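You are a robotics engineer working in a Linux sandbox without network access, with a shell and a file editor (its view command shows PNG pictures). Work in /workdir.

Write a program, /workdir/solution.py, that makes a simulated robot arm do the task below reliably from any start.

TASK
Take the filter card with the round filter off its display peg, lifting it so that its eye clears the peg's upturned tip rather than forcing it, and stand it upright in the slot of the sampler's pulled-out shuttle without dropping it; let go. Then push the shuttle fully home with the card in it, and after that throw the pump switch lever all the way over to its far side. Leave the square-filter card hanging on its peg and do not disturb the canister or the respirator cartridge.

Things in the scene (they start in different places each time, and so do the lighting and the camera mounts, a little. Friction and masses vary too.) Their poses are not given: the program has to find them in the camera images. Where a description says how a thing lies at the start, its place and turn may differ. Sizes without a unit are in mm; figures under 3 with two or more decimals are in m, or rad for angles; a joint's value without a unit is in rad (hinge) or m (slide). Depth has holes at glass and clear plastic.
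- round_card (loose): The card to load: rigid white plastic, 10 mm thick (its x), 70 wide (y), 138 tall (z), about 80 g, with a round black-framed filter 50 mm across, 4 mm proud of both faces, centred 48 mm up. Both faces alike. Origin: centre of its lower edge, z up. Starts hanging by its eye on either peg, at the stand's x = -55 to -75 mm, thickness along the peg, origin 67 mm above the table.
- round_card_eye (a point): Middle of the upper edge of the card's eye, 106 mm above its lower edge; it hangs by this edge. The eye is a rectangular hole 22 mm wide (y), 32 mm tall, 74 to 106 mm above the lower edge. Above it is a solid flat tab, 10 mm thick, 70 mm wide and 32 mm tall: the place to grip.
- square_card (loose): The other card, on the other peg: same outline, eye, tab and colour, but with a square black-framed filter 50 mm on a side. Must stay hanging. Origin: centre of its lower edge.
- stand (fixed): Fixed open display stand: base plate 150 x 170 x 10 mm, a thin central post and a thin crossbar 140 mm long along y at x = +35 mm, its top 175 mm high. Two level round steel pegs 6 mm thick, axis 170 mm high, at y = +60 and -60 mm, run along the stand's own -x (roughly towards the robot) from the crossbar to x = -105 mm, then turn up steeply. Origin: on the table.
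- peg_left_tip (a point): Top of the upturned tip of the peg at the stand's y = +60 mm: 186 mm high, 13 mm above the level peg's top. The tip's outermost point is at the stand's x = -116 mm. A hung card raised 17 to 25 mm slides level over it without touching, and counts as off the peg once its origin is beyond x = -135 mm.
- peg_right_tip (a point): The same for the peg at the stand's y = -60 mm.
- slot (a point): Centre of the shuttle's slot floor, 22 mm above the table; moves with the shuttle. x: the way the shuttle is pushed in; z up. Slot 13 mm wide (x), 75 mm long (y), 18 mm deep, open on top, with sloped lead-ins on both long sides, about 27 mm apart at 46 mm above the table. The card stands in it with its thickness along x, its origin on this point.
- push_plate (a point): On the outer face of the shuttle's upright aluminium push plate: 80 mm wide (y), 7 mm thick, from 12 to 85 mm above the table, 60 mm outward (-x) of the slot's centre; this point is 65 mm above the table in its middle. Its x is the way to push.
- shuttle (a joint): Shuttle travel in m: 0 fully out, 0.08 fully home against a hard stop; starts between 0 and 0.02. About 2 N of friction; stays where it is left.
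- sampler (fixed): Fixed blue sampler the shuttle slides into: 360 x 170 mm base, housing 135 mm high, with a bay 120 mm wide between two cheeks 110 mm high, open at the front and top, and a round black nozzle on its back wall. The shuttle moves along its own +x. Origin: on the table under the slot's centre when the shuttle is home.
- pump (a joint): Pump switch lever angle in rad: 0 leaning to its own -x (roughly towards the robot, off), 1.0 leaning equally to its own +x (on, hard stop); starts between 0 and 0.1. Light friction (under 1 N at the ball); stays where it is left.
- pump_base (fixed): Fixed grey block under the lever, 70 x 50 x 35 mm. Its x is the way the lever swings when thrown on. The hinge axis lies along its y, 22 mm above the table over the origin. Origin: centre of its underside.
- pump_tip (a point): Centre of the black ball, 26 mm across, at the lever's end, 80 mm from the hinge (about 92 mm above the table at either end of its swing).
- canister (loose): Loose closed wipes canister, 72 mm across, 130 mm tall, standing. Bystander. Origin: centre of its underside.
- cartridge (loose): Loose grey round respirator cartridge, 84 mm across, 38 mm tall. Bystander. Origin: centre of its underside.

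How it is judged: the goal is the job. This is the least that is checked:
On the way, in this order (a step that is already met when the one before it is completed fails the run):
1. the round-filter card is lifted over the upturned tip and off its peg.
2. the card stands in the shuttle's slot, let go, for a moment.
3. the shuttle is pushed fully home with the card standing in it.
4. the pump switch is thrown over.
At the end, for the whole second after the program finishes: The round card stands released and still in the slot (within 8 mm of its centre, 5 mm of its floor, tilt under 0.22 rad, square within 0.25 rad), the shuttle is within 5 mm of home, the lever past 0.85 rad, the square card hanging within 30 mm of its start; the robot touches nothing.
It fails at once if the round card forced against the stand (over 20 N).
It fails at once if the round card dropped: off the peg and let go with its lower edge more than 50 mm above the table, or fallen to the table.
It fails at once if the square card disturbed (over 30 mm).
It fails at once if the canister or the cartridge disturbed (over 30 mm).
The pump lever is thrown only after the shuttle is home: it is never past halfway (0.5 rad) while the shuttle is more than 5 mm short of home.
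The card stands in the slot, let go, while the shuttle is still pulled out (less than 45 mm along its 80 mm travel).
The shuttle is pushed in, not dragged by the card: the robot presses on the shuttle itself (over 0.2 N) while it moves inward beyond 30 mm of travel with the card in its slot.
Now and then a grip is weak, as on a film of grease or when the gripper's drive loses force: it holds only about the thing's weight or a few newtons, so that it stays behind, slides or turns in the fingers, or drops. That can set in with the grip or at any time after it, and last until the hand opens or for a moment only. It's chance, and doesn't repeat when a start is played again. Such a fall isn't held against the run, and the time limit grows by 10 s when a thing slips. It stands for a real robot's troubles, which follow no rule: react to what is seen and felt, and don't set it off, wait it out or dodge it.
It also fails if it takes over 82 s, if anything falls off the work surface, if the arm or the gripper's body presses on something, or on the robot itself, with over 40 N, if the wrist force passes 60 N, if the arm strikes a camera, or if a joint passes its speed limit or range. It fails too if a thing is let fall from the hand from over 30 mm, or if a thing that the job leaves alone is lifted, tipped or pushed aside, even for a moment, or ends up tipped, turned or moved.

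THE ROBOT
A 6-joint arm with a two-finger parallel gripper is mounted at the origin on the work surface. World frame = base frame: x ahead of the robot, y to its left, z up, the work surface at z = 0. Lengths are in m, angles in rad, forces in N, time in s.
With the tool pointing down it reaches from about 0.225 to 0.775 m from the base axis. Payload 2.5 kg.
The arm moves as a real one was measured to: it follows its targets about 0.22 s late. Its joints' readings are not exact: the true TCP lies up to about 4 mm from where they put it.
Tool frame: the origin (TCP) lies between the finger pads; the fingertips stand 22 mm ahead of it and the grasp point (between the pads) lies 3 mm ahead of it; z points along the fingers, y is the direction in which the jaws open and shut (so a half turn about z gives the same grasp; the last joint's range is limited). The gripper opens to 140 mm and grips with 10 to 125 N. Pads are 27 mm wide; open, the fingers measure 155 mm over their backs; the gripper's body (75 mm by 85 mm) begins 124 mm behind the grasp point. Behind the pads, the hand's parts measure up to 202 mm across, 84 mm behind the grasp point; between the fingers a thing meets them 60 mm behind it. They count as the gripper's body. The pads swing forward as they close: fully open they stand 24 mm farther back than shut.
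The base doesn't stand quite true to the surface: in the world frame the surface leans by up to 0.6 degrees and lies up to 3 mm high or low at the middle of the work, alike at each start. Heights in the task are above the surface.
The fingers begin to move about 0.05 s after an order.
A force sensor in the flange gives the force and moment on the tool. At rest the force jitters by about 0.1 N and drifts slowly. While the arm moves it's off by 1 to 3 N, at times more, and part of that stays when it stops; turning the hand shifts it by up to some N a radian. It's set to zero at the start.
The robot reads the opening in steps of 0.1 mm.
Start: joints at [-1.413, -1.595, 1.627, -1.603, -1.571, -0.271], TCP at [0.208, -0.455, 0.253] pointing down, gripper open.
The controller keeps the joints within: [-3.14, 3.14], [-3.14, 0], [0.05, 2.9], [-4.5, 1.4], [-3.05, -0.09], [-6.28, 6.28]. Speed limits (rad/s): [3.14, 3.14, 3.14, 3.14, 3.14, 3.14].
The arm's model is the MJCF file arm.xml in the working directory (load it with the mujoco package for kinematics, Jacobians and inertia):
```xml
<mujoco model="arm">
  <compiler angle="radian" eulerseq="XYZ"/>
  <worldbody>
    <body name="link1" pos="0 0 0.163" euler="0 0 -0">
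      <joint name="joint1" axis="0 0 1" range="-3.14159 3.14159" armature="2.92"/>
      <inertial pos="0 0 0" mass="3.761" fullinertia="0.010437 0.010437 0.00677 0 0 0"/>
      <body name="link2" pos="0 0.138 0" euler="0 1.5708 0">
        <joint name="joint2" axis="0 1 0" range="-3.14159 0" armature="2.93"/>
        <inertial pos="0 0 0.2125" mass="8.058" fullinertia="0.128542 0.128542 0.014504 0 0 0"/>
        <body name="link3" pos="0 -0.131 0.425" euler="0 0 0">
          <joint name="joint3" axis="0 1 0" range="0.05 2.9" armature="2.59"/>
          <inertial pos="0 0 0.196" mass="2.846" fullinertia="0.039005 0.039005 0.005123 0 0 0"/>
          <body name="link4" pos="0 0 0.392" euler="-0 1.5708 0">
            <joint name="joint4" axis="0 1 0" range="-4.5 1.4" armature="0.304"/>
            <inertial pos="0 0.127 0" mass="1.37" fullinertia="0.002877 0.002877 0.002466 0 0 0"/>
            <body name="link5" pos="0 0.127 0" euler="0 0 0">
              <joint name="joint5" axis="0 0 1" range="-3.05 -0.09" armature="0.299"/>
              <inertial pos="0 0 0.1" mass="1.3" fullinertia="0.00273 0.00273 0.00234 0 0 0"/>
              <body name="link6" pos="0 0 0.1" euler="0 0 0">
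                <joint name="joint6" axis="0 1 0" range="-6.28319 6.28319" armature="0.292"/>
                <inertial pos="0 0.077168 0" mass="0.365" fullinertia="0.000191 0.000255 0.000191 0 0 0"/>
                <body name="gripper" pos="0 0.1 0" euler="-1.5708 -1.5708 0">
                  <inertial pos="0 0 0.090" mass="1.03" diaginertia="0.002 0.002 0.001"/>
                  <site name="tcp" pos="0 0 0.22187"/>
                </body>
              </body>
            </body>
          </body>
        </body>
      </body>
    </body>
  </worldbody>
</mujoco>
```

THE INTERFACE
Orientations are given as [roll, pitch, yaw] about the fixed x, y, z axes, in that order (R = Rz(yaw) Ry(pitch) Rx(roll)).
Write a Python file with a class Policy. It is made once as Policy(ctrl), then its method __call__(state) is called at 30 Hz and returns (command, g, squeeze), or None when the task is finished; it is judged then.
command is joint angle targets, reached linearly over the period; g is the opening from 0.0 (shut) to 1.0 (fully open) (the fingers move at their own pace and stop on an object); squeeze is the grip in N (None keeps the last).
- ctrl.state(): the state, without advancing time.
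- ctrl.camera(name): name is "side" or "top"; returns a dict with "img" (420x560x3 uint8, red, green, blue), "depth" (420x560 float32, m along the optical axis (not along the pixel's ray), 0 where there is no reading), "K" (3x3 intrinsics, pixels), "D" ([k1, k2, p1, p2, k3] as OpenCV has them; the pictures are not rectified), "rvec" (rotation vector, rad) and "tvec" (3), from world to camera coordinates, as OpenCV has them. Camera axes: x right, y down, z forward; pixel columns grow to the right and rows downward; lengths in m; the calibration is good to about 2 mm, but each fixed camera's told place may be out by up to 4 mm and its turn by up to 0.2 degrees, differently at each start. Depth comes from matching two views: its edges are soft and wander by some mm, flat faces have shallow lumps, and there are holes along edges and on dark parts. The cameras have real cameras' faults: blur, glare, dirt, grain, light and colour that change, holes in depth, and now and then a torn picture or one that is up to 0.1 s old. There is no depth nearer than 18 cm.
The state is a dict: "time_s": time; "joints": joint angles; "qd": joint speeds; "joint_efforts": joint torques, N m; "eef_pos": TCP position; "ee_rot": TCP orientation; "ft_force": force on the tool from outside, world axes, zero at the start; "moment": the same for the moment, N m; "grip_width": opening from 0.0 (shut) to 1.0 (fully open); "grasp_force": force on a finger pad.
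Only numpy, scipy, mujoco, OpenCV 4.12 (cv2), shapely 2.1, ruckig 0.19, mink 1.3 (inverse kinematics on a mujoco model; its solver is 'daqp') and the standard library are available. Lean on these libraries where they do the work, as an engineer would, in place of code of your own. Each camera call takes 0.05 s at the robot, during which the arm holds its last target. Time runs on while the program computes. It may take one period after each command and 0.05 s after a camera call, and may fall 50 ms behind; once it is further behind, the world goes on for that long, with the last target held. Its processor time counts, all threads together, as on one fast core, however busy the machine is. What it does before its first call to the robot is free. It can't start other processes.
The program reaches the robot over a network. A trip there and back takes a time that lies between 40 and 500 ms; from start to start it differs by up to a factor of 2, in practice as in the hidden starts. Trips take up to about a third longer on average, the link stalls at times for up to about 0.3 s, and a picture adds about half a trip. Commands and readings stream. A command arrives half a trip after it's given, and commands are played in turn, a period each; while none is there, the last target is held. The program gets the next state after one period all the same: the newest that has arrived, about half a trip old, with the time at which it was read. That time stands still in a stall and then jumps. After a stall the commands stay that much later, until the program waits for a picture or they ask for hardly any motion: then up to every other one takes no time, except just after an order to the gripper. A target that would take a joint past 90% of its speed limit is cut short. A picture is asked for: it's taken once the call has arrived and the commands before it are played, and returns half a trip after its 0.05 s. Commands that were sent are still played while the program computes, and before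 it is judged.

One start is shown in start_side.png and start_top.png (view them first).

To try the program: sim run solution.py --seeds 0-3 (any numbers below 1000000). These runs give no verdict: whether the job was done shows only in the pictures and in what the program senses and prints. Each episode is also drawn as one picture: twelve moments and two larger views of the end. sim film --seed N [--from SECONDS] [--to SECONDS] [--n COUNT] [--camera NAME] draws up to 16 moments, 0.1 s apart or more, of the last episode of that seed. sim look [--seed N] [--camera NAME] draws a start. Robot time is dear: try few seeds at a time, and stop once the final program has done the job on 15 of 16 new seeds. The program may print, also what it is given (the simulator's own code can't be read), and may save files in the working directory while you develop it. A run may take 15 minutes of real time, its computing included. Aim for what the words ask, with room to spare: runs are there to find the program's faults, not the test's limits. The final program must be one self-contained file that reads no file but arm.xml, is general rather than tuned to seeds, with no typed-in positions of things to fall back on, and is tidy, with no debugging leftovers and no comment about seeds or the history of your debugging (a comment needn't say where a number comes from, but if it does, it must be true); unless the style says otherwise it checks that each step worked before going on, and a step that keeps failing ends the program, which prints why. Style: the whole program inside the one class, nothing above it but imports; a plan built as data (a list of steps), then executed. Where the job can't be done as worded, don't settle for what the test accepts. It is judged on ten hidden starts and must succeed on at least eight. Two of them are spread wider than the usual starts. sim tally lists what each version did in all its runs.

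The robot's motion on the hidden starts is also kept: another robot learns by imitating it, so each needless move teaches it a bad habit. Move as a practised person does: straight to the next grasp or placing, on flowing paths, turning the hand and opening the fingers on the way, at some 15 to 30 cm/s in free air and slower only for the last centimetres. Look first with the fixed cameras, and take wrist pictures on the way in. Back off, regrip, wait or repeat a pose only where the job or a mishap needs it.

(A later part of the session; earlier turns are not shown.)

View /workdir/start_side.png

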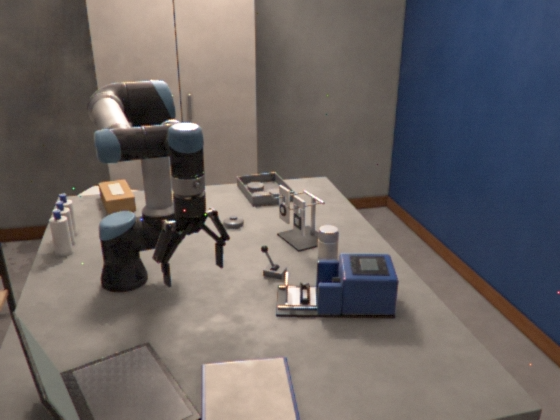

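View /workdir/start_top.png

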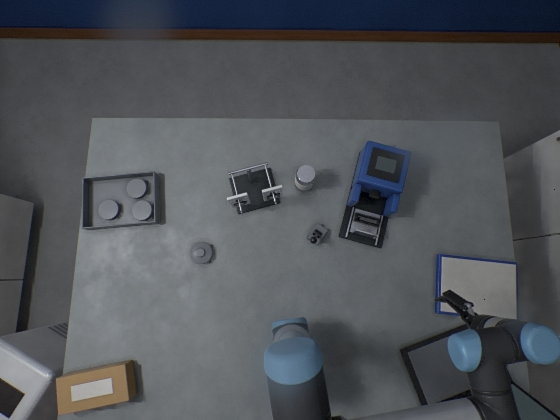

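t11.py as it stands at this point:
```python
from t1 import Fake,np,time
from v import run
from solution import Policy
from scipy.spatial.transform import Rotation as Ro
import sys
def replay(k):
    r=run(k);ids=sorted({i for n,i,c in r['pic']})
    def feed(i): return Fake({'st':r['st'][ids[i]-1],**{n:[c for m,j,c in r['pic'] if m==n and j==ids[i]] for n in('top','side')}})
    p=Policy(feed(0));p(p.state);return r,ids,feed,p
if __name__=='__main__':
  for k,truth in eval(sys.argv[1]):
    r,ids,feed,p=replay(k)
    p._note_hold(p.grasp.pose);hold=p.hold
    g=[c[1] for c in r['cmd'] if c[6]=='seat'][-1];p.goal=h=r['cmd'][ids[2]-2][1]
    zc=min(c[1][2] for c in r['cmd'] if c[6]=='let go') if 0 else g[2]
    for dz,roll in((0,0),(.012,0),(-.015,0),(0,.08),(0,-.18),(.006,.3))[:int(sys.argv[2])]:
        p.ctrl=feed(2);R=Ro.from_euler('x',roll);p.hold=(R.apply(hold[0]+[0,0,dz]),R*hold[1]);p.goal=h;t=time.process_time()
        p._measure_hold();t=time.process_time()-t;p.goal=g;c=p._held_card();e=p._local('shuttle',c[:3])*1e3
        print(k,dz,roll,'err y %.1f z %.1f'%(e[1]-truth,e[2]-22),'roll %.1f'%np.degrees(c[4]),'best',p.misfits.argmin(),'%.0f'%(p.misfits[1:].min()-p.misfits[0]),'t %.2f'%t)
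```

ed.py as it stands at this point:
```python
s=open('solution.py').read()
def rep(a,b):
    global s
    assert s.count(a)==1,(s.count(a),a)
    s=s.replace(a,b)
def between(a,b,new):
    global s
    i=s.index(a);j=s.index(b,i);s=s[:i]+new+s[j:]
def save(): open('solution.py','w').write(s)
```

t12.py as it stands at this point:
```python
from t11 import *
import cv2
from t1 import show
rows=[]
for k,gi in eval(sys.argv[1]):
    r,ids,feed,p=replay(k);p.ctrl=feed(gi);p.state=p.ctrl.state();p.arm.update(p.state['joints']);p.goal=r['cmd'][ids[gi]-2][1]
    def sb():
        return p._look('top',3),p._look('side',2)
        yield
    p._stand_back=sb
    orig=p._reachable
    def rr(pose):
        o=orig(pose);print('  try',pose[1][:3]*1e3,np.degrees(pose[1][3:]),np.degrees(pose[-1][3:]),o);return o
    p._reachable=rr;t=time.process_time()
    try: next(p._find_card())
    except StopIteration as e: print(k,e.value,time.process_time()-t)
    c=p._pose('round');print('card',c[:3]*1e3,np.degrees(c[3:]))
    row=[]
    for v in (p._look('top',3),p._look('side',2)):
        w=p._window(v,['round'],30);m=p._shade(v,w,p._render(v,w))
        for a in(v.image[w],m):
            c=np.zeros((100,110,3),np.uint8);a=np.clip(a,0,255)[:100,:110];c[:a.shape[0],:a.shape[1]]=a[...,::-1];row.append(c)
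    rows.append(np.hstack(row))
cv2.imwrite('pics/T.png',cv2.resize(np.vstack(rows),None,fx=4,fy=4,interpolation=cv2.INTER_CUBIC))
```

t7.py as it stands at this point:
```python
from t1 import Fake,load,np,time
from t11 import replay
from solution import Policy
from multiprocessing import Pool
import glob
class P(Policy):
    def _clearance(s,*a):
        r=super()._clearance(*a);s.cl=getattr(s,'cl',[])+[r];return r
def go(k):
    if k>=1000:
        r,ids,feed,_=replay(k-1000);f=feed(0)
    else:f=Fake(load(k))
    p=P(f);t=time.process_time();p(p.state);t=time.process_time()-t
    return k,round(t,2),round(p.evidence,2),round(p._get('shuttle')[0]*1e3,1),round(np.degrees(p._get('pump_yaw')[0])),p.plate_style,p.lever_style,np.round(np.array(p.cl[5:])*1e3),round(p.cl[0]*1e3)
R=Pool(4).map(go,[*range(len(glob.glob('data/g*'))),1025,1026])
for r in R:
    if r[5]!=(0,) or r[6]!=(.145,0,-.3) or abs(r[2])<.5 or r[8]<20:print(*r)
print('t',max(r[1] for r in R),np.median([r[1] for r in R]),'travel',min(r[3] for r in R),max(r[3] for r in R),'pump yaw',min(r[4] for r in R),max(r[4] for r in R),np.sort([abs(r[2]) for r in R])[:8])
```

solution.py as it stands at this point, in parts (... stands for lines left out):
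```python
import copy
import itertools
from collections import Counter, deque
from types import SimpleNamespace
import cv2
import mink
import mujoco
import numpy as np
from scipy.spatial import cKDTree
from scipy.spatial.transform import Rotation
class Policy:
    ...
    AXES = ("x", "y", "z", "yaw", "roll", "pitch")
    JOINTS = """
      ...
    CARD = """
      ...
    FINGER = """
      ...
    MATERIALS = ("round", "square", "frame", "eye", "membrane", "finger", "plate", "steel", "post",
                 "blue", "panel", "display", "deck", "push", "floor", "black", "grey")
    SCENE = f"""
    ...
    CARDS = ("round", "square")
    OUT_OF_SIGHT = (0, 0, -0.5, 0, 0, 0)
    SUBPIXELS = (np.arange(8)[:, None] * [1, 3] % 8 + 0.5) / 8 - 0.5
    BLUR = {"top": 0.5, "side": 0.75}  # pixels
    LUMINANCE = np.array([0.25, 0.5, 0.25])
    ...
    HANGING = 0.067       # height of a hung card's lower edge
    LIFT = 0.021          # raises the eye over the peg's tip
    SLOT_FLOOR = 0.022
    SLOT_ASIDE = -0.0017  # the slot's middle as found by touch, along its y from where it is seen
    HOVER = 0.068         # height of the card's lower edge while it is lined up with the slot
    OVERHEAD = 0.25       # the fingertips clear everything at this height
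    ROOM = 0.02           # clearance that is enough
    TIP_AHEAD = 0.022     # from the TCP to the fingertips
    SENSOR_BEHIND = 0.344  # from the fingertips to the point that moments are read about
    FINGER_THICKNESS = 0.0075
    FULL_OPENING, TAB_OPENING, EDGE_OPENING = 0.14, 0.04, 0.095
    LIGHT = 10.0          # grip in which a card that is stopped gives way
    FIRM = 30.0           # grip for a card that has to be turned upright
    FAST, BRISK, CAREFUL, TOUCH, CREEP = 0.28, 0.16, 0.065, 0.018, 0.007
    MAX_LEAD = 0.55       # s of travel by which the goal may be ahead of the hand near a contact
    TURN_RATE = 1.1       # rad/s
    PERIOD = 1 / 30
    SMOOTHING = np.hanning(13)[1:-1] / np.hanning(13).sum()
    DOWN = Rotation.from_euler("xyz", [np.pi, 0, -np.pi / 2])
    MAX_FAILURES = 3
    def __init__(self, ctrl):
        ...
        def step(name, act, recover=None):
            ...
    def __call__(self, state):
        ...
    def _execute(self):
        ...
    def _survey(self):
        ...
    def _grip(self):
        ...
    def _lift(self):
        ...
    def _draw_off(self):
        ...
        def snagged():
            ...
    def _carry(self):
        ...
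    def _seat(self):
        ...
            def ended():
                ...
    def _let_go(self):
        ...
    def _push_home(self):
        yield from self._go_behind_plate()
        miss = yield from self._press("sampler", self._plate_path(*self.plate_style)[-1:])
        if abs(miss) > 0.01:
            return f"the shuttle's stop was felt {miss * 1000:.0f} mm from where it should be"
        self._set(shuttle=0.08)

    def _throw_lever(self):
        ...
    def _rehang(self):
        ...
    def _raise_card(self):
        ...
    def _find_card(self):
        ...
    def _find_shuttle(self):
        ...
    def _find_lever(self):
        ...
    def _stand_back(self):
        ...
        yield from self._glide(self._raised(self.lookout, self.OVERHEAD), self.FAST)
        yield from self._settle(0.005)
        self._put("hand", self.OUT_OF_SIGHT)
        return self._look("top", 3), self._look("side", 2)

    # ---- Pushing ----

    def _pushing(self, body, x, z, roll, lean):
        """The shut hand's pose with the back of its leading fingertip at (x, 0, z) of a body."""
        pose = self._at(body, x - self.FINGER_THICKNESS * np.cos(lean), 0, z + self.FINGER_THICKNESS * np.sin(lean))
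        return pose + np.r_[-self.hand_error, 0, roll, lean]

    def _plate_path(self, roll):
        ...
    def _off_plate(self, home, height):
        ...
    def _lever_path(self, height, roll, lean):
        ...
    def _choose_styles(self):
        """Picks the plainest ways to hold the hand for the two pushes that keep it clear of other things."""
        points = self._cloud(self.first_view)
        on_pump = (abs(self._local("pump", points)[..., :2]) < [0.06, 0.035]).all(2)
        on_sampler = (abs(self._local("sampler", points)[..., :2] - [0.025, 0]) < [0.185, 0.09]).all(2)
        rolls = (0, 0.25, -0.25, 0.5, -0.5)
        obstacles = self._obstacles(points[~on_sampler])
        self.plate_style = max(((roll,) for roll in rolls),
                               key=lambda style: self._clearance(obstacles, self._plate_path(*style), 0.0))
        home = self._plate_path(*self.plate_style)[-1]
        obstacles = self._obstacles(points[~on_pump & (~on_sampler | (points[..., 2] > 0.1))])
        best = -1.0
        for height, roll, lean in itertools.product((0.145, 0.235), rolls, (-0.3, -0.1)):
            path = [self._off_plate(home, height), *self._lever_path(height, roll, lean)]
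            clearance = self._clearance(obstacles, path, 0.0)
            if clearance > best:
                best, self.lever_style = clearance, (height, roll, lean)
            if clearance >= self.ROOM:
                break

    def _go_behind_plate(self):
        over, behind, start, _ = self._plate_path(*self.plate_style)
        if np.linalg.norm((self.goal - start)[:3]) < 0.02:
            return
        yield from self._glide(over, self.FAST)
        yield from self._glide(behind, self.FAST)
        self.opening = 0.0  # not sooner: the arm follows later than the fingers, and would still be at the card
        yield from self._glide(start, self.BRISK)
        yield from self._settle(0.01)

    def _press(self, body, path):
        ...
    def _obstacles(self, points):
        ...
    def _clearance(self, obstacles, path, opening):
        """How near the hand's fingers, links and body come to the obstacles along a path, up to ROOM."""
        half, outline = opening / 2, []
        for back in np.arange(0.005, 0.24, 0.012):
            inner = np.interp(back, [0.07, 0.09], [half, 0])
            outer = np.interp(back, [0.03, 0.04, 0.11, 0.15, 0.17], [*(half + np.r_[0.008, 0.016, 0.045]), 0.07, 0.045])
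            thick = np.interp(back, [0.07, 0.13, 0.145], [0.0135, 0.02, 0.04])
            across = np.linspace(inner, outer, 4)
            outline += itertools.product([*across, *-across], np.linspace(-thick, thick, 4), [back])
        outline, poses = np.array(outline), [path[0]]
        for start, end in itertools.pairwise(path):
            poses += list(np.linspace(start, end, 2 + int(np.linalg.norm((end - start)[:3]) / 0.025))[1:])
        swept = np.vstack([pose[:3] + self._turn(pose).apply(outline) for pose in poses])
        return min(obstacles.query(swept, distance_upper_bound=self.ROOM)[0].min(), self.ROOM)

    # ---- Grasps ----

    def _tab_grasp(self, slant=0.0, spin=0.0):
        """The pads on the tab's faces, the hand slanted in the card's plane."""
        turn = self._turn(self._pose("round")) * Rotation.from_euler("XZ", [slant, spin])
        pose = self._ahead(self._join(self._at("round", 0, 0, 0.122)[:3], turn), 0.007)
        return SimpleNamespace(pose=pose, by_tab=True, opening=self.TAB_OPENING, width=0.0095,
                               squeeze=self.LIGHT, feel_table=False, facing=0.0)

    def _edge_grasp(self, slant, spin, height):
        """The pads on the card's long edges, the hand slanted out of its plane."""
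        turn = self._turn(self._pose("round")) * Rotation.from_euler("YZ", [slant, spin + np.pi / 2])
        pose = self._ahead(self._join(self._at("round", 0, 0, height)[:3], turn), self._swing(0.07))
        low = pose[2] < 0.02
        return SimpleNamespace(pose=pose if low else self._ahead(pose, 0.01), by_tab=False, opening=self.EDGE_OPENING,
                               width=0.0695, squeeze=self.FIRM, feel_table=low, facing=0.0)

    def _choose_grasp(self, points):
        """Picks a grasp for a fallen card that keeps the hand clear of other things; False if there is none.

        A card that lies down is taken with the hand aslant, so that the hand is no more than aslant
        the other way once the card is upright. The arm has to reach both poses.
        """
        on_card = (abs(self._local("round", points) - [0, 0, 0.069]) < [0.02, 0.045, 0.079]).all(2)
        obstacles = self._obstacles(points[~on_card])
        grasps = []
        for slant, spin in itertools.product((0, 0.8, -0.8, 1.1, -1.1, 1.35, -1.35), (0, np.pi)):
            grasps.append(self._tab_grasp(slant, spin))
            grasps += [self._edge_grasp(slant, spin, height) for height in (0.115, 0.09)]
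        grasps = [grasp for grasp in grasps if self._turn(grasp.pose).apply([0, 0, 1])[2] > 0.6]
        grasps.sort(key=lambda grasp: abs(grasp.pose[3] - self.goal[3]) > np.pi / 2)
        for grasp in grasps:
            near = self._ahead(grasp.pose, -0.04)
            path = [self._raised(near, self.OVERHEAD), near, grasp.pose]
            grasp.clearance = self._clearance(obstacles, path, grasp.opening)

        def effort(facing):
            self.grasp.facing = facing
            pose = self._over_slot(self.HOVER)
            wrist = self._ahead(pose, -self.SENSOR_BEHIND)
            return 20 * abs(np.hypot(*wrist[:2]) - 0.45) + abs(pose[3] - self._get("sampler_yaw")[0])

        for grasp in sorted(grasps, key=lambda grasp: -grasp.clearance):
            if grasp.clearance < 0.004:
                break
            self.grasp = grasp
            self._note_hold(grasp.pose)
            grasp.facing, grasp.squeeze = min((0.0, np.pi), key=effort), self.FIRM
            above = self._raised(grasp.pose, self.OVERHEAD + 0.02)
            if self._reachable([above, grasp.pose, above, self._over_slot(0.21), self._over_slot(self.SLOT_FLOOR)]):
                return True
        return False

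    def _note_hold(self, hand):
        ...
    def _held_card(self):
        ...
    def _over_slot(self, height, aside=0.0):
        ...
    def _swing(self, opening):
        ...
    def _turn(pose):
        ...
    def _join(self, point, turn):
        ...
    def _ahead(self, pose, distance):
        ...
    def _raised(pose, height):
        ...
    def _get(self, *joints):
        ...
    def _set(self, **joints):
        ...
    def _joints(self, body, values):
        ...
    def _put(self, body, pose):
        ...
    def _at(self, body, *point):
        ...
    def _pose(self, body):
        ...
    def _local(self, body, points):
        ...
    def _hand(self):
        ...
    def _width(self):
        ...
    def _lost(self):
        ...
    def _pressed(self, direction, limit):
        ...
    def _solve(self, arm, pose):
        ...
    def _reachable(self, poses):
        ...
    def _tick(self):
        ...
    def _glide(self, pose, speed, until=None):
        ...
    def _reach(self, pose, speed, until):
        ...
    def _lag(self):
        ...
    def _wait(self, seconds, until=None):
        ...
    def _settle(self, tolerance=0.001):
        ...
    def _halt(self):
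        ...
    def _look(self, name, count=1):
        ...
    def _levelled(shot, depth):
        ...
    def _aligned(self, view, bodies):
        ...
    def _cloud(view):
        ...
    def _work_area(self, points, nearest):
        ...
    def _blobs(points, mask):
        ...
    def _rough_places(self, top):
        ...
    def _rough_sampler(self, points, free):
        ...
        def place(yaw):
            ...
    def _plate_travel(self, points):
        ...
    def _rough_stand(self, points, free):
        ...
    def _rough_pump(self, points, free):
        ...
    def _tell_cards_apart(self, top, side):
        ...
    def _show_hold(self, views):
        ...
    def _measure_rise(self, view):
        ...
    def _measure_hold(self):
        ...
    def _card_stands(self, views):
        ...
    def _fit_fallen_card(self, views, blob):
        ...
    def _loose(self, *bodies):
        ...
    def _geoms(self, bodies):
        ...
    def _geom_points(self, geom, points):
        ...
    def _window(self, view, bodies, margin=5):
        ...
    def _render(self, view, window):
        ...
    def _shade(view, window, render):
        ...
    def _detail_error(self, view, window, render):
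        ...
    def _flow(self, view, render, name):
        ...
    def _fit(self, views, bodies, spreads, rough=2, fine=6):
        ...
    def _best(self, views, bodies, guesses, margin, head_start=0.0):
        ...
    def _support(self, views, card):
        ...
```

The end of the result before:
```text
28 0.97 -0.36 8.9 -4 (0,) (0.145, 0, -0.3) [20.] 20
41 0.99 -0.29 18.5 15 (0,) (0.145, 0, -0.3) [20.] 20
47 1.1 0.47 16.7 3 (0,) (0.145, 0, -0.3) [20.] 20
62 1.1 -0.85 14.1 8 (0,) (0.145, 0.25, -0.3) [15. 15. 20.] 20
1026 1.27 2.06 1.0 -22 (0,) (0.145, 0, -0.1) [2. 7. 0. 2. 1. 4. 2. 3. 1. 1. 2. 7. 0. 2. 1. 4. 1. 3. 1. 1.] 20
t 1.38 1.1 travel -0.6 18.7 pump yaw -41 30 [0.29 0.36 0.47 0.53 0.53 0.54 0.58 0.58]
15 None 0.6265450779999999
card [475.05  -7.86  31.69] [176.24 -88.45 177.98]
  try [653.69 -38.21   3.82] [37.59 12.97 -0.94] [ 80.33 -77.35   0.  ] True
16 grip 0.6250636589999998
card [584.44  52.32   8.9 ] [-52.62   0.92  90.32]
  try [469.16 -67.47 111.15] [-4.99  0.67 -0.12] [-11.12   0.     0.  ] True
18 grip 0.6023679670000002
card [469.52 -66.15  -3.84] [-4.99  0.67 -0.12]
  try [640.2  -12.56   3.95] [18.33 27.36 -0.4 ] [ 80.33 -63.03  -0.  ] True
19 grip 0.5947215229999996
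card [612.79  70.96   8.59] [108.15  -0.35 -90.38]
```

```bash
cd /workdir; cat > t16.py <<'E'
from t11 import *
import solution
def dbg(p):
    oc=p._clearance
    def c(ob,path,op):
        class W:
            def query(s,x,**k):
                d,i=ob.query(x,**k);j=d.argmin()
                if np.isfinite(d[j]):print('  %.0f'%(d[j]*1e3),'ang',np.degrees(path[1][3:]),'z0 %.0f'%(path[1][2]*1e3),'frac %.2f'%(j/len(x)),'in stand',p._local('stand',ob.data[i[j]])*1e3,'in sampler',p._local('sampler',ob.data[i[j]])*1e3)
                return d,i
        return oc(W(),path,op)
    p._clearance=c
r,ids,feed,p=replay(26);dbg(p);p._choose_styles()
print()
r,ids,feed,p=replay(15);p.ctrl=feed(2);p.state=p.ctrl.state();p.goal=r['cmd'][ids[2]-2][1];dbg(p)
def sb():
    return p._look('top',3),p._look('side',2)
    yield
p._stand_back=sb;list(p._find_card())
E
python t16.py
```

```text
  2 ang [-21.96   0.   -17.19] z0 143 frac 0.62 in stand [-54.02 -78.2  181.77] in sampler [-173.63  191.77  181.77]
  7 ang [-21.96   0.    -5.73] z0 144 frac 0.57 in stand [-10.67 -63.   173.  ] in sampler [-148.94  230.5   173.  ]
  0 ang [-21.96  14.32 -17.19] z0 143 frac 0.62 in stand [-54.02 -78.2  181.77] in sampler [-173.63  191.77  181.77]
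  2 ang [-21.96  14.32  -5.73] z0 144 frac 0.57 in stand [-61.66 -95.   197.  ] in sampler [-169.26  173.83  197.  ]
  1 ang [-21.96 -14.32 -17.19] z0 143 frac 0.57 in stand [ -0.93 -63.   167.  ] in sampler [-141.28  236.52  167.  ]
  4 ang [-21.96 -14.32  -5.73] z0 144 frac 0.57 in stand [  8.8 -57.  173. ] in sampler [-137.34  247.25  173.  ]
  2 ang [-21.96  28.65 -17.19] z0 143 frac 0.47 in stand [-56.66 -86.25 205.  ] in sampler [-170.74  183.8   205.  ]
  3 ang [-21.96  28.65  -5.73] z0 144 frac 0.57 in stand [-66.66 -95.   197.  ] in sampler [-173.19  170.74  197.  ]
  1 ang [-21.96 -28.65 -17.19] z0 143 frac 0.56 in stand [ 18.53 -63.   167.  ] in sampler [-125.98  248.55  167.  ]
  1 ang [-21.96 -28.65  -5.73] z0 144 frac 0.61 in stand [ 31.77 -60.63 164.6 ] in sampler [-117.03  258.59  164.6 ]
  2 ang [-21.96   0.   -17.19] z0 233 frac 0.67 in stand [-54.02 -78.2  181.77] in sampler [-173.63  191.77  181.77]
  7 ang [-21.96   0.    -5.73] z0 234 frac 0.63 in stand [-10.67 -63.   173.  ] in sampler [-148.94  230.5   173.  ]
  0 ang [-21.96  14.32 -17.19] z0 233 frac 0.67 in stand [-54.02 -78.2  181.77] in sampler [-173.63  191.77  181.77]
  2 ang [-21.96  14.32  -5.73] z0 234 frac 0.64 in stand [-61.66 -95.   197.  ] in sampler [-169.26  173.83  197.  ]
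  1 ang [-21.96 -14.32 -17.19] z0 233 frac 0.63 in stand [ -0.93 -63.   167.  ] in sampler [-141.28  236.52  167.  ]
  4 ang [-21.96 -14.32  -5.73] z0 234 frac 0.63 in stand [  8.8 -57.  173. ] in sampler [-137.34  247.25  173.  ]
  1 ang [-21.96  28.65 -17.19] z0 233 frac 0.56 in stand [-56.66 -86.25 205.  ] in sampler [-170.74  183.8   205.  ]
  3 ang [-21.96  28.65  -5.73] z0 234 frac 0.64 in stand [-66.66 -95.   197.  ] in sampler [-173.19  170.74  197.  ]
  1 ang [-21.96 -28.65 -17.19] z0 233 frac 0.63 in stand [ 18.53 -63.   167.  ] in sampler [-125.98  248.55  167.  ]
  1 ang [-21.96 -28.65  -5.73] z0 234 frac 0.67 in stand [ 31.77 -60.63 164.6 ] in sampler [-117.03  258.59  164.6 ]

  3 ang [ -1.68 -45.73   0.08] z0 51 frac 0.79 in stand [-104.59   57.    175.05] in sampler [-76.73 467.27 175.05]
  2 ang [ -1.71 -28.54   0.06] z0 57 frac 0.89 in stand [-117.13   57.    183.98] in sampler [-89.05 464.93 183.98]
  1 ang [ -1.73 -14.21   0.06] z0 60 frac 0.87 in stand [-98.27 -57.   167.  ] in sampler [-49.2  356.47 167.  ]
  3 ang [178.32  45.73  -0.08] z0 51 frac 0.79 in stand [-104.59   57.    175.05] in sampler [-76.73 467.27 175.05]
  2 ang [178.29  28.54  -0.06] z0 57 frac 0.89 in stand [-117.13   57.    183.98] in sampler [-89.05 464.93 183.98]
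  1 ang [178.27  14.21  -0.06] z0 60 frac 0.87 in stand [-98.27 -57.   167.  ] in sampler [-49.2  356.47 167.  ]
```

```bash
cd /workdir; python - <<'E'
from ed import *
between("    def _pushing","    def _go_behind_plate",'''    def _pushing(self, body, x, z, angles, gap=0.0):
        """The shut hand's pose, turned by `angles` from a body's, with a fingertip's back `gap` from its (x, 0, z)."""
        pose = self._at(body, x, 0, z) + np.r_[-self.hand_error, angles]
        return pose - np.r_[self._turn(pose).apply([self.FINGER_THICKNESS + gap, 0, 0]), 0, 0, 0]

    def _plate_path(self, roll):
        """From over the card, down behind the push plate, and home. The hand leans away from the card."""
        plate, angles = self._get("shuttle")[0] - 0.14, np.array([0, roll, -0.3])
        return [self._pushing("sampler", plate + 0.005, 0.173, angles / 2),
                self._pushing("sampler", plate - 0.022, 0.12, angles),
                self._pushing("sampler", plate - 0.016, 0.065, angles),
                self._pushing("sampler", -0.06, 0.065, angles)]

    def _off_plate(self, home, height):
        return self._ahead(home, home[2] + 0.025 - height)

    def _lever_path(self, height, yaw, roll, lean):
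        """Down behind the ball, with it along its arc, and away.

        The finger starts by rising faster than the ball, so that friction helps it up and does not jam it.
        """
        stroke = []
        for angle in np.linspace(0, 1, 6):
            x, z = 0.08 * np.sin(angle - 0.5), 0.022 + 0.08 * np.cos(angle - 0.5)
            below = np.interp(angle, [0, 0.4], [0.012, 0.007])
            stroke.append(self._pushing("pump", x, z - below, (yaw, roll, lean * (1 - angle)), 0.011))
        start = self._pushing("pump", -0.038, 0.085, (yaw, roll, lean), 0.026)
        away = self._pushing("pump", 0.038, 0.13, (yaw, roll, 0), 0.035)
        return [self._raised(start, height), start, *stroke, away]

    def _choose_styles(self):
        """Picks the plainest ways to hold the hand for the two pushes that keep it clear of other things."""
        points = self._cloud(self.first_view)
        on_pump = (abs(self._local("pump", points)[..., :2]) < [0.06, 0.035]).all(2)
        on_sampler = (abs(self._local("sampler", points)[..., :2] - [0.025, 0]) < [0.185, 0.09]).all(2)
        on_stand = (abs(self._local("stand", points)[..., :2] - [-0.04, 0]) < [0.09, 0.105]).all(2)
        rolls = (0, 0.3, -0.3)

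        def clearest(obstacles, styles, path):
            best = (-1.0, None)
            for style in styles:
                best = max(best, (self._clearance(obstacles, path(style), 0.0), style), key=lambda pair: pair[0])
                if best[0] >= self.ROOM:
                    break
            return best[1]

        self.plate_style = clearest(self._obstacles(points[~on_sampler & ~on_stand]), rolls, self._plate_path)
        home = self._plate_path(self.plate_style)[-1]
        self.lever_style = clearest(
            self._obstacles(points[~on_pump & ~on_stand & (~on_sampler | (points[..., 2] > 0.1))]),
            itertools.product((0.145, 0.235), (0, 0.45, -0.45, 0.8, -0.8), rolls, (-0.3, -0.1)),
            lambda style: [self._off_plate(home, style[0]), *self._lever_path(*style)])

''')
s2=open('solution.py').read()
import ed
ed.s=ed.s.replace("self._plate_path(*self.plate_style)","self._plate_path(self.plate_style)")
rep("0.016, 0.045]","0.016, 0.037]")
rep("def _tab_grasp(self, slant=0.0, spin=0.0):","def _tab_grasp(self, slant=0.0, spin=0.0, height=0.122):")
rep('self._at("round", 0, 0, 0.122)[:3]','self._at("round", 0, 0, height)[:3]')
rep('''        for slant, spin in itertools.product((0, 0.8, -0.8, 1.1, -1.1, 1.35, -1.35), (0, np.pi)):
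            grasps.append(self._tab_grasp(slant, spin))
            grasps += [self._edge_grasp(slant, spin, height) for height in (0.115, 0.09)]
''','''        for way in itertools.product((0, 0.8, -0.8, 1.1, -1.1, 1.35, -1.35), (0, np.pi), (0.118, 0.095)):
            grasps += [self._tab_grasp(*way), self._edge_grasp(*way)]
''')
save()
E
sed -i 's/r\[5\]!=(0,) or r\[6\]!=(.145,0,-.3)/r[5]!=0 or r[6]!=(.145,0,0,-.3)/; s/p.cl\[5:\]/p.cl[1:]/' t7.py; OPENBLAS_NUM_THREADS=1 python t7.py;OPENBLAS_NUM_THREADS=1 python t12.py "[(15,2),(16,2),(18,2),(19,2)]"
```

```text
28 0.97 -0.36 8.9 -4 0 (0.145, 0, 0, -0.3) [20.] 20
41 1.01 -0.29 18.5 15 0 (0.145, 0, 0, -0.3) [20.] 20
47 1.09 0.47 16.7 3 0 (0.145, 0, 0, -0.3) [20.] 20
62 1.07 -0.85 14.1 8 0 (0.145, 0, 0.3, -0.3) [15. 15. 20.] 20
1026 1.23 2.06 1.0 -22 0 (0.145, 0.45, 0.3, -0.1) [ 1.  7.  1.  5.  2.  2.  3.  7. 10. 20.] 20
t 1.33 1.09 travel -0.6 18.7 pump yaw -41 30 [0.29 0.36 0.47 0.53 0.53 0.54 0.58 0.58]
15 None 0.6663502669999999
card [475.05  -7.86  31.69] [176.24 -88.45 177.98]
  try [655.51 -40.59   3.81] [37.59 12.97 -0.94] [ 80.33 -77.35   0.  ] True
16 grip 0.6556378459999999
card [584.44  52.32   8.9 ] [-52.62   0.92  90.32]
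  try [469.17 -67.43 107.15] [-4.99  0.67 -0.12] [-11.12   0.     0.  ] True
18 grip 0.5991778490000002
card [469.52 -66.15  -3.84] [-4.99  0.67 -0.12]
  try [649.26 -40.18   3.37] [18.23 13.03 -0.36] [ 80.33 -77.35  -0.  ] True
19 grip 0.6380400690000005
card [612.79  70.96   8.59] [108.15  -0.35 -90.38]
```

```bash
cd /workdir && awk 'length>120' solution.py; wc -l solution.py; cat solution.py | sed -n 1,420p
```

```bash
cd /workdir && sed -n 420,800p solution.py
```

```bash
cd /workdir && sed -n 800,1200p solution.py; cat logger.txt; cat inj.sh
```

```text
1135 solution.py
import copy
import itertools
from collections import Counter, deque
from types import SimpleNamespace

import cv2
import mink
import mujoco
import numpy as np
from scipy.spatial import cKDTree
from scipy.spatial.transform import Rotation


class Policy:
    """Loads the round-filter card into the sampler, pushes the shuttle home and starts the pump.

    Things are located by ray-casting a model of the scene and fitting it to the pictures.
    Places are in the table's frame (z up from its surface). A pose is [x, y, z, yaw, roll, pitch].
    The hand's pose is that of the point between its shut fingertips; with zero angles it points
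    down and its jaws open along x. Steps are generators that yield one command per period and
    return None when they worked, or else the reason why not.
    """

    # ---- The scene model ----

    AXES = ("x", "y", "z", "yaw", "roll", "pitch")
    JOINTS = """
      <joint name="{0}_x" type="slide" axis="1 0 0"/><joint name="{0}_y" type="slide" axis="0 1 0"/>
      <joint name="{0}_z" type="slide" axis="0 0 1"/><joint name="{0}_yaw" axis="0 0 1"/>
      <joint name="{0}_roll" axis="1 0 0"/><joint name="{0}_pitch" axis="0 1 0"/>"""
    CARD = """
      <geom material="{0}" pos="0 0 .037" size=".005 .035 .037"/>
      <geom material="{0}" pos="0 .023 .09" size=".005 .012 .016"/>
      <geom material="{0}" pos="0 -.023 .09" size=".005 .012 .016"/>
      <geom material="{0}" pos="0 0 .122" size=".005 .035 .016"/>
      <geom material="eye" pos="0 0 .074" size=".0049 .011 .0002"/>"""
    FINGER = """
      <joint name="{0}" type="slide" axis="1 0 0"/>
      <geom material="finger" pos=".004 0 .033" size=".004 .0135 .033"/>
      <geom material="finger" pos=".011 0 .057" size=".004 .0135 .024"/>"""
    MATERIALS = ("round", "square", "frame", "eye", "membrane", "finger", "plate", "steel", "post",
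                 "blue", "panel", "display", "deck", "push", "floor", "black", "grey")
    SCENE = f"""
    <mujoco><compiler angle="radian"/><default><geom type="box"/></default>
    <asset>{"".join(f'<material name="{name}"/>' for name in MATERIALS)}</asset>
    <worldbody><body name="table">{JOINTS.format("table")}
      <geom pos="0 0 -.5" size="2 2 .5"/>
      <body name="round">{JOINTS.format("round")}{CARD.format("round")}
        <geom material="frame" type="cylinder" fromto="-.009 0 .048 .009 0 .048" size=".025"/>
        <geom material="membrane" type="cylinder" fromto="-.0092 0 .048 .0092 0 .048" size=".014"/>
      </body>
      <body name="square">{JOINTS.format("square")}{CARD.format("square")}
        <geom material="frame" pos="0 0 .048" size=".009 .025 .025"/>
        <geom material="membrane" pos="0 0 .048" size=".0092 .014 .014"/>
      </body>
      <body name="hand">{JOINTS.format("hand")}
        <inertial pos="0 0 0" mass="1" diaginertia="1 1 1"/>
        <body>{FINGER.format("front_finger")}</body>
        <body quat="0 0 0 1">{FINGER.format("back_finger")}</body>
      </body>
      <body name="stand">{JOINTS.format("stand")}
        <geom material="plate" pos="-.005 0 .005" size=".075 .085 .005"/>
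        <geom material="post" pos=".035 0 .09" size=".006 .006 .08"/>
        <geom material="steel" type="cylinder" fromto=".035 -.07 .17 .035 .07 .17" size=".004"/>
        <geom material="steel" type="capsule" fromto=".035 .06 .17 -.105 .06 .17" size=".003"/>
        <geom material="steel" type="capsule" fromto=".035 -.06 .17 -.105 -.06 .17" size=".003"/>
        <geom material="steel" type="capsule" fromto="-.105 .06 .17 -.113 .06 .183" size=".003"/>
        <geom material="steel" type="capsule" fromto="-.105 -.06 .17 -.113 -.06 .183" size=".003"/>
      </body>
      <body name="sampler">{JOINTS.format("sampler")}
        <geom material="plate" pos=".025 0 .005" size=".18 .085 .005"/>
        <geom material="blue" pos=".121 0 .07" size=".08 .082 .061"/>
        <geom material="blue" pos=".007 .0725 .059" size=".036 .0095 .049"/>
        <geom material="blue" pos=".007 -.0725 .059" size=".036 .0095 .049"/>
        <geom material="panel" pos=".125 0 .134" size=".0545 .0595 .003"/>
        <geom material="display" pos=".125 0 .137" size=".0255 .0355 .0005"/>
        <geom material="black" type="cylinder" fromto=".015 0 .07 .045 0 .07" size=".0215"/>
        <geom material="steel" type="cylinder" fromto="-.151 .058 .015 -.032 .058 .015" size=".0045"/>
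        <geom material="steel" type="cylinder" fromto="-.151 -.058 .015 -.032 -.058 .015" size=".0045"/>
        <body name="shuttle" pos="-.08 0 0"><joint name="shuttle" type="slide" axis="1 0 0"/>
          <geom material="deck" pos="-.0125 0 .017" size=".0475 .05 .005"/>
          <geom material="push" pos="-.0565 0 .0485" size=".0035 .04 .0365"/>
          <geom material="floor" pos="0 0 .022" size=".0065 .0375 .0002"/>
          <geom material="black" pos=".011 0 .031" size=".0045 .046 .009"/>
          <geom material="black" pos="-.011 0 .031" size=".0045 .046 .009"/>
          <geom material="black" pos=".011 0 .04" size=".005 .044 .002" euler="0 -.7 0"/>
          <geom material="black" pos="-.011 0 .04" size=".005 .044 .002" euler="0 .7 0"/>
          <geom material="black" pos="0 .0415 .031" size=".0065 .004 .009"/>
          <geom material="black" pos="0 -.0415 .031" size=".0065 .004 .009"/>
        </body>
      </body>
      <body name="pump">{JOINTS.format("pump")}
        <geom material="grey" pos="0 0 .0175" size=".035 .025 .0175"/>
        <geom material="black" type="cylinder" fromto="0 -.016 .024 0 .016 .024" size=".017"/>
        <body name="lever" pos="0 0 .022" euler="0 -.5 0"><joint name="lever" axis="0 1 0"/>
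          <geom material="post" type="cylinder" fromto="0 0 0 0 0 .08" size=".005"/>
          <geom material="frame" type="sphere" pos="0 0 .08" size=".013"/>
        </body>
      </body>
    </body></worldbody></mujoco>"""
    CARDS = ("round", "square")
    OUT_OF_SIGHT = (0, 0, -0.5, 0, 0, 0)
    SUBPIXELS = (np.arange(8)[:, None] * [1, 3] % 8 + 0.5) / 8 - 0.5
    BLUR = {"top": 0.5, "side": 0.75}  # pixels
    LUMINANCE = np.array([0.25, 0.5, 0.25])

    # ---- Sizes (m), forces (N) and speeds (m/s) ----

    HANGING = 0.067       # height of a hung card's lower edge
    LIFT = 0.021          # raises the eye over the peg's tip
    SLOT_FLOOR = 0.022
    SLOT_ASIDE = -0.0017  # the slot's middle as found by touch, along its y from where it is seen
    HOVER = 0.068         # height of the card's lower edge while it is lined up with the slot
    OVERHEAD = 0.25       # the fingertips clear everything at this height
    ROOM = 0.02           # clearance that is enough
    TIP_AHEAD = 0.022     # from the TCP to the fingertips
    SENSOR_BEHIND = 0.344  # from the fingertips to the point that moments are read about
    FINGER_THICKNESS = 0.0075
    FULL_OPENING, TAB_OPENING, EDGE_OPENING = 0.14, 0.04, 0.095
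    LIGHT = 10.0          # grip in which a card that is stopped gives way
    FIRM = 30.0           # grip for a card that has to be turned upright
    FAST, BRISK, CAREFUL, TOUCH, CREEP = 0.28, 0.16, 0.065, 0.018, 0.007
    MAX_LEAD = 0.55       # s of travel by which the goal may be ahead of the hand near a contact
    TURN_RATE = 1.1       # rad/s
    PERIOD = 1 / 30
    SMOOTHING = np.hanning(13)[1:-1] / np.hanning(13).sum()
    DOWN = Rotation.from_euler("xyz", [np.pi, 0, -np.pi / 2])
    MAX_FAILURES = 3

    def __init__(self, ctrl):
        cv2.setNumThreads(1)
        self.ctrl = ctrl
        self.model = mujoco.MjModel.from_xml_string(self.SCENE)
        self.data = mujoco.MjData(self.model)
        # The ray caster culls by bounding boxes, and clips the bodies unless these are made roomy.
        self.extents = self.model.geom_aabb[:, 3:].copy()
        self.model.geom_aabb[:, 3:] = 10
        self.model.bvh_aabb[:, 3:] *= 2
        self.arm = mink.Configuration(mujoco.MjModel.from_xml_path("arm.xml"))
        self.task = mink.FrameTask("tcp", "site", position_cost=1.0, orientation_cost=1.0)
        self.limits = [mink.ConfigurationLimit(self.arm.model)]
        self.state = ctrl.state()
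        self.arm.update(self.state["joints"])
        self.opening, self.squeeze = self.FULL_OPENING, self.LIGHT

        self.cameras = {}
        self.stand_camera = None        # the side camera, aligned on the stand
        self.first_view = None          # the top view before anything was moved
        self.evidence = 0.0             # for the round card being the left one
        self.origin = self.lean = None  # the table's frame in the world
        self.lookout = None             # the hand's pose out of the cameras' way
        self.goal = self.trail = None   # where the hand is sent, and was sent lately
        self.grasp = self.hold = None   # how the card is to be taken, and its pose in the hand
        self.on_peg = True              # whether the card is taken from its peg
        self.plate_style = None         # how the hand is held to push the shuttle
        self.lever_style = None         # and to throw the lever
        self.rise = 0.0                 # how far the card came up with the hand
        self.hand_error = np.zeros(3)   # where the hand is seen, less where it is sent
        self.doubt = 0.008              # how much sooner than expected a push may meet its stop

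        def step(name, act, recover=None):
            return SimpleNamespace(name=name, act=act, recover=recover)

        self.plan = [
            step("survey", self._survey),
            step("grip", self._grip, recover=self._find_card),
            step("lift", self._lift, recover=self._rehang),
            step("draw off", self._draw_off, recover=self._find_card),
            step("carry", self._carry, recover=self._find_card),
            step("seat", self._seat, recover=self._raise_card),
            step("let go", self._let_go, recover=self._find_card),
            step("push home", self._push_home, recover=self._find_shuttle),
            step("throw lever", self._throw_lever, recover=self._find_lever),
        ]
        self.commands = self._execute()

    def __call__(self, state):
        self.state = state
        return next(self.commands, None)

    def _execute(self):
        """Runs the plan. A failed step's recovery names the step to go on with."""
        names = [step.name for step in self.plan]
        failures = Counter()
        index = 0
        while index < len(self.plan):
            step = self.plan[index]
            reason = yield from step.act()
            if reason is None:
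                index += 1
                continue
            print(f"{self.state['time_s']:.1f} s: '{step.name}' failed: {reason}")
            failures[step.name] += 1
            if failures[step.name] > self.MAX_FAILURES:
                print(f"Stopping: '{step.name}' keeps failing.")
                return
            resume = (yield from step.recover()) if step.recover else step.name
            if resume is None:
                print("Stopping: the card cannot be found or reached.")
                return
            index = names.index(resume)
        print(f"{self.state['time_s']:.1f} s: card loaded, shuttle home, pump on.")

    # ---- The steps ----

    def _survey(self):
        """Locates everything from where the arm starts, out of the cameras' way."""
        self.cameras.clear()
        top, side = self._look("top", 3), self._look("side", 3)
        self._put("hand", self.OUT_OF_SIGHT)
        missing = self._rough_places(top)
        if missing:
            return f"the {missing} is not seen"
        self._fit([top], ["sampler"], self._loose("sampler") | {"shuttle": 0.01})
        self._fit([top], ["stand", *self.CARDS], self._loose("stand", *self.CARDS))
        self._fit([top], ["pump", "lever"], self._loose("pump") | {"pump_yaw": 0.3, "lever": 0.1})
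        for card in self.CARDS:
            x, y, _ = self._local("stand", self._pose(card)[:3])
            if abs(x + 0.065) > 0.03 or abs(abs(y) - 0.06) > 0.01:
                return "the cards are not seen on the pegs"
            self._put(card, self._at("stand", x, np.sign(y) * 0.06, self.HANGING))

        told = side.camera
        side.camera = self.cameras["side"] = self._aligned(side, ["sampler"])
        side.camera = self.stand_camera = self._aligned(side, ["stand", *self.CARDS])
        if not self._tell_cards_apart(top, side):
            return "the filters' shapes are not clear"

        # Each camera's told place is a little out, so the table's frame is set between the two.
        slope_x, slope_y, height = (top.camera.plane + told.plane) / 2
        self.lean = Rotation.from_rotvec([slope_y, -slope_x, 0])
        self.origin = np.r_[(told.place - self.cameras["side"].place)[:2] / 3, height]
        self.first_view = top
        self.lookout = self.goal = self._hand()
        self.trail = deque([self.goal] * len(self.SMOOTHING), len(self.SMOOTHING))
        self.grasp = self._tab_grasp()
        self._choose_styles()
        yield self._tick()

    def _grip(self):
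        grasp = self.grasp
        self.opening, self.squeeze = grasp.opening, grasp.squeeze
        near = self._ahead(grasp.pose, -0.04)
        if np.linalg.norm((self.goal - grasp.pose)[:3]) > 0.04:
            yield from self._glide(self._raised(near, self.OVERHEAD), self.FAST)
            yield from self._glide(near, self.BRISK)
        if grasp.feel_table:
            yield from self._glide(self._ahead(grasp.pose, -0.008), self.CAREFUL)
            yield from self._settle()
            if (yield from self._reach(self.goal - [0, 0, 0.024, 0, 0, 0], self.CREEP, self._pressed([0, 0, -1], 3))):
                swing = self._swing(grasp.opening) - self._swing(grasp.width)
                self.goal = self._ahead(self.goal, -swing) + [0, 0, 0.001, 0, 0, 0]
        else:
            yield from self._glide(grasp.pose, 2 * self.CAREFUL)
        yield from self._settle(0.002)
        self.opening = 0.0
        yield from self._wait(1.2, lambda: self.state["grasp_force"] > 5)
        yield from self._wait(0.1)
        if abs(self._width() - grasp.width) > 0.004:
            return f"the fingers stopped {self._width() * 1000:.0f} mm apart"
        self._note_hold(self.goal)

    def _lift(self):
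        """Raises a hung card for the peg's tip; any other card goes up clear of everything."""
        if not self.on_peg:
            yield from self._glide(self._raised(self.goal, self.goal[2] + 0.02), self.CAREFUL)
            yield from self._glide(self._raised(self.goal, self.OVERHEAD + 0.02), self.FAST, self._lost)
            return None
        yield from self._glide(self._raised(self.goal, self.goal[2] + self.LIFT), self.CAREFUL)
        yield from self._settle()
        view = self._look("side")
        view.camera = self.stand_camera
        self.rise = 0.0 if self._lost() else self._measure_rise(view)
        if self.rise < 0.013:  # the height of the peg's tip
            return f"the card rose only {self.rise * 1000:.0f} mm"

    def _draw_off(self):
        if not self.on_peg:
            return None
        x, y, z = self._local("stand", self.goal[:3])
        moment = self.state["moment"]

        def snagged():
            return np.linalg.norm(self.state["moment"] - moment) > 0.5 or self._lost()

        if (yield from self._glide(self._at("stand", -0.145, y, z), self.CAREFUL, snagged)):
            if self._lost():
                return "the card slipped out"
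            self._halt()
            yield from self._glide(self._at("stand", x, y, z), self.CAREFUL, self._lost)
            yield from self._settle()
            return "the card caught on the peg"
        yield from self._glide(self._at("stand", -0.16, y, z + 0.045), self.BRISK)
        # Round the other card and the pegs' tips on the way to the sampler's side.
        side = np.sign(self._local("stand", self._pose("sampler")[:3])[1])
        yield from self._glide(self._at("stand", -0.16, side * 0.13, z + 0.06), self.FAST, self._lost)

    def _carry(self):
        yield from self._glide(self._over_slot(0.14 if self.on_peg else 0.21), self.FAST, self._lost)
        if not (yield from self._glide(self._over_slot(self.HOVER), self.BRISK, self._lost)):
            yield from self._settle()
        if self._lost():
            return "the card slipped out"

    def _seat(self):
        """Lines the card up by sight and lowers it to the slot's floor by touch."""
        self._measure_hold()
        speed = self.TOUCH if self.squeeze == self.LIGHT else self.CREEP
        aside = 0.0
        yield from self._glide(self._over_slot(0.047), self.CAREFUL, self._lost)
        for _ in range(3):
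            force, moment = self.state["ft_force"], self.state["moment"]
            pressed = self._pressed([0, 0, -1], 7)

            def ended():
                return pressed() or self._lost()

            yield from self._glide(self._over_slot(self.SLOT_FLOOR + 0.001, aside), speed, ended)
            stopped = yield from self._reach(self._over_slot(self.SLOT_FLOOR - 0.007, aside), self.CREEP, ended)
            if self._lost():
                return "the card slipped out"
            if not stopped:
                self._measure_hold()
            edge = self._held_card()[:3]
            if edge[2] < self.SLOT_FLOOR + 0.009:
                return None
            if not stopped:
                return "the card slid up in the fingers"
            # A corner is on one of the slot's end walls: the moment about the lower edge tells which.
            lever = self._ahead(self.goal, -self.SENSOR_BEHIND)[:3] - edge
            along = self._turn(self._pose("sampler")).apply([1, 0, 0])
            twist = 0.0
            for _ in range(8):
                twist += along @ (self.state["moment"] - moment + np.cross(lever, self.state["ft_force"] - force))
                yield self._tick()
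            aside -= np.sign(twist) * 0.005  # allows for the card having turned towards the wall
            yield from self._glide(self._raised(self.goal, self.goal[2] + 0.004), self.CAREFUL)
            yield from self._glide(self._over_slot(edge[2] + 0.004, aside), self.TOUCH)
            yield from self._settle()
        return "the card does not go into the slot"

    def _let_go(self):
        """Releases the card, swings over to the push plate and sees from there that it stands."""
        self.opening = self.grasp.opening
        yield from self._wait(0.1)
        if self.on_peg:
            yield from self._glide(self._raised(self.goal, 0.177), self.BRISK)
        else:  # the hand may be aslant, and needs room to turn
            yield from self._glide(self._ahead(self.goal, -0.04), self.BRISK)
            yield from self._glide(self._raised(self.goal, 0.21), self.BRISK)
        yield from self._go_behind_plate()
        views = [self._look("top"), self._look("side")]
        self._put("hand", self.OUT_OF_SIGHT)
        if not self._card_stands(views):
            return "the card does not stand in the slot"

    def _push_home(self):
        yield from self._go_behind_plate()
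        miss = yield from self._press("sampler", self._plate_path(self.plate_style)[-1:])
        if abs(miss) > 0.01:
            return f"the shuttle's stop was felt {miss * 1000:.0f} mm from where it should be"
        self._set(shuttle=0.08)

    def _throw_lever(self):
        above, start, *stroke, away = self._lever_path(*self.lever_style)
        if self.goal[2] < 0.1:
            yield from self._glide(self._off_plate(self.goal, above[2]), self.BRISK)
        self.opening = 0.0
        yield from self._glide(self._raised(above, max(self.goal[2], above[2])), self.FAST)
        yield from self._glide(start, self.BRISK)
        miss = yield from self._press("pump", stroke)
        yield from self._glide(away, self.BRISK)
        yield from self._settle(0.005)
        if abs(miss) > 0.01:
            return f"the lever's stop was felt {miss * 1000:.0f} mm from where it should be"

    # ---- Recoveries ----

    def _rehang(self):
        """Sets a card that stayed behind back down on its peg, to grip it afresh."""
        yield from self._glide(self._raised(self.goal, self.goal[2] - max(self.rise - 0.004, 0)), self.CAREFUL)
        yield from self._settle()
        self.opening = self.grasp.opening
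        yield from self._wait(0.3)
        return "grip"

    def _raise_card(self):
        if self._lost():
            return (yield from self._find_card())
        yield from self._glide(self._over_slot(self.HOVER), self.CAREFUL)
        yield from self._settle()
        return "seat"

    def _find_card(self):
        """Finds the card wherever it has ended up, and picks a grasp for it."""
        top, side = yield from self._stand_back()
        self._fit([top], ["shuttle"], {"shuttle": 0.005})
        points, before = self._cloud(top), self._cloud(self.first_view)
        hung = self._local("stand", points)
        peg = -self._local("stand", self._pose("square")[:3])[1]
        tab = (abs(hung - [-0.04, peg, 0.203]) < [0.085, 0.03, 0.012]).all(2)
        self.on_peg = tab.sum() > 15
        if self.on_peg:
            self._put("round", self._at("stand", np.median(hung[tab][:, 0]), peg, self.HANGING))
            self._fit([top], ["round"], {"round_x": 0.01, "round_y": 0.01})
            self.grasp = self._tab_grasp()
            if self._local("stand", self.grasp.pose[:3])[0] < -0.08:  # keep the fingers above the peg's tip
                self.grasp.pose[2] += 0.009
            return "grip"
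        if self._card_stands([top, side]):
            return "push home"
        risen = (points[..., 2] - before[..., 2] > 0.006) & self._work_area(points, 0.15)
        solid = cv2.morphologyEx(risen.astype(np.uint8), cv2.MORPH_OPEN, np.ones((3, 3), np.uint8))
        blobs = self._blobs(points, solid > 0)
        if not blobs or len(blobs[0]) < 60:
            return None
        self._fit_fallen_card([top, side], blobs[0])
        return "grip" if self._choose_grasp(points) else None

    def _find_shuttle(self):
```

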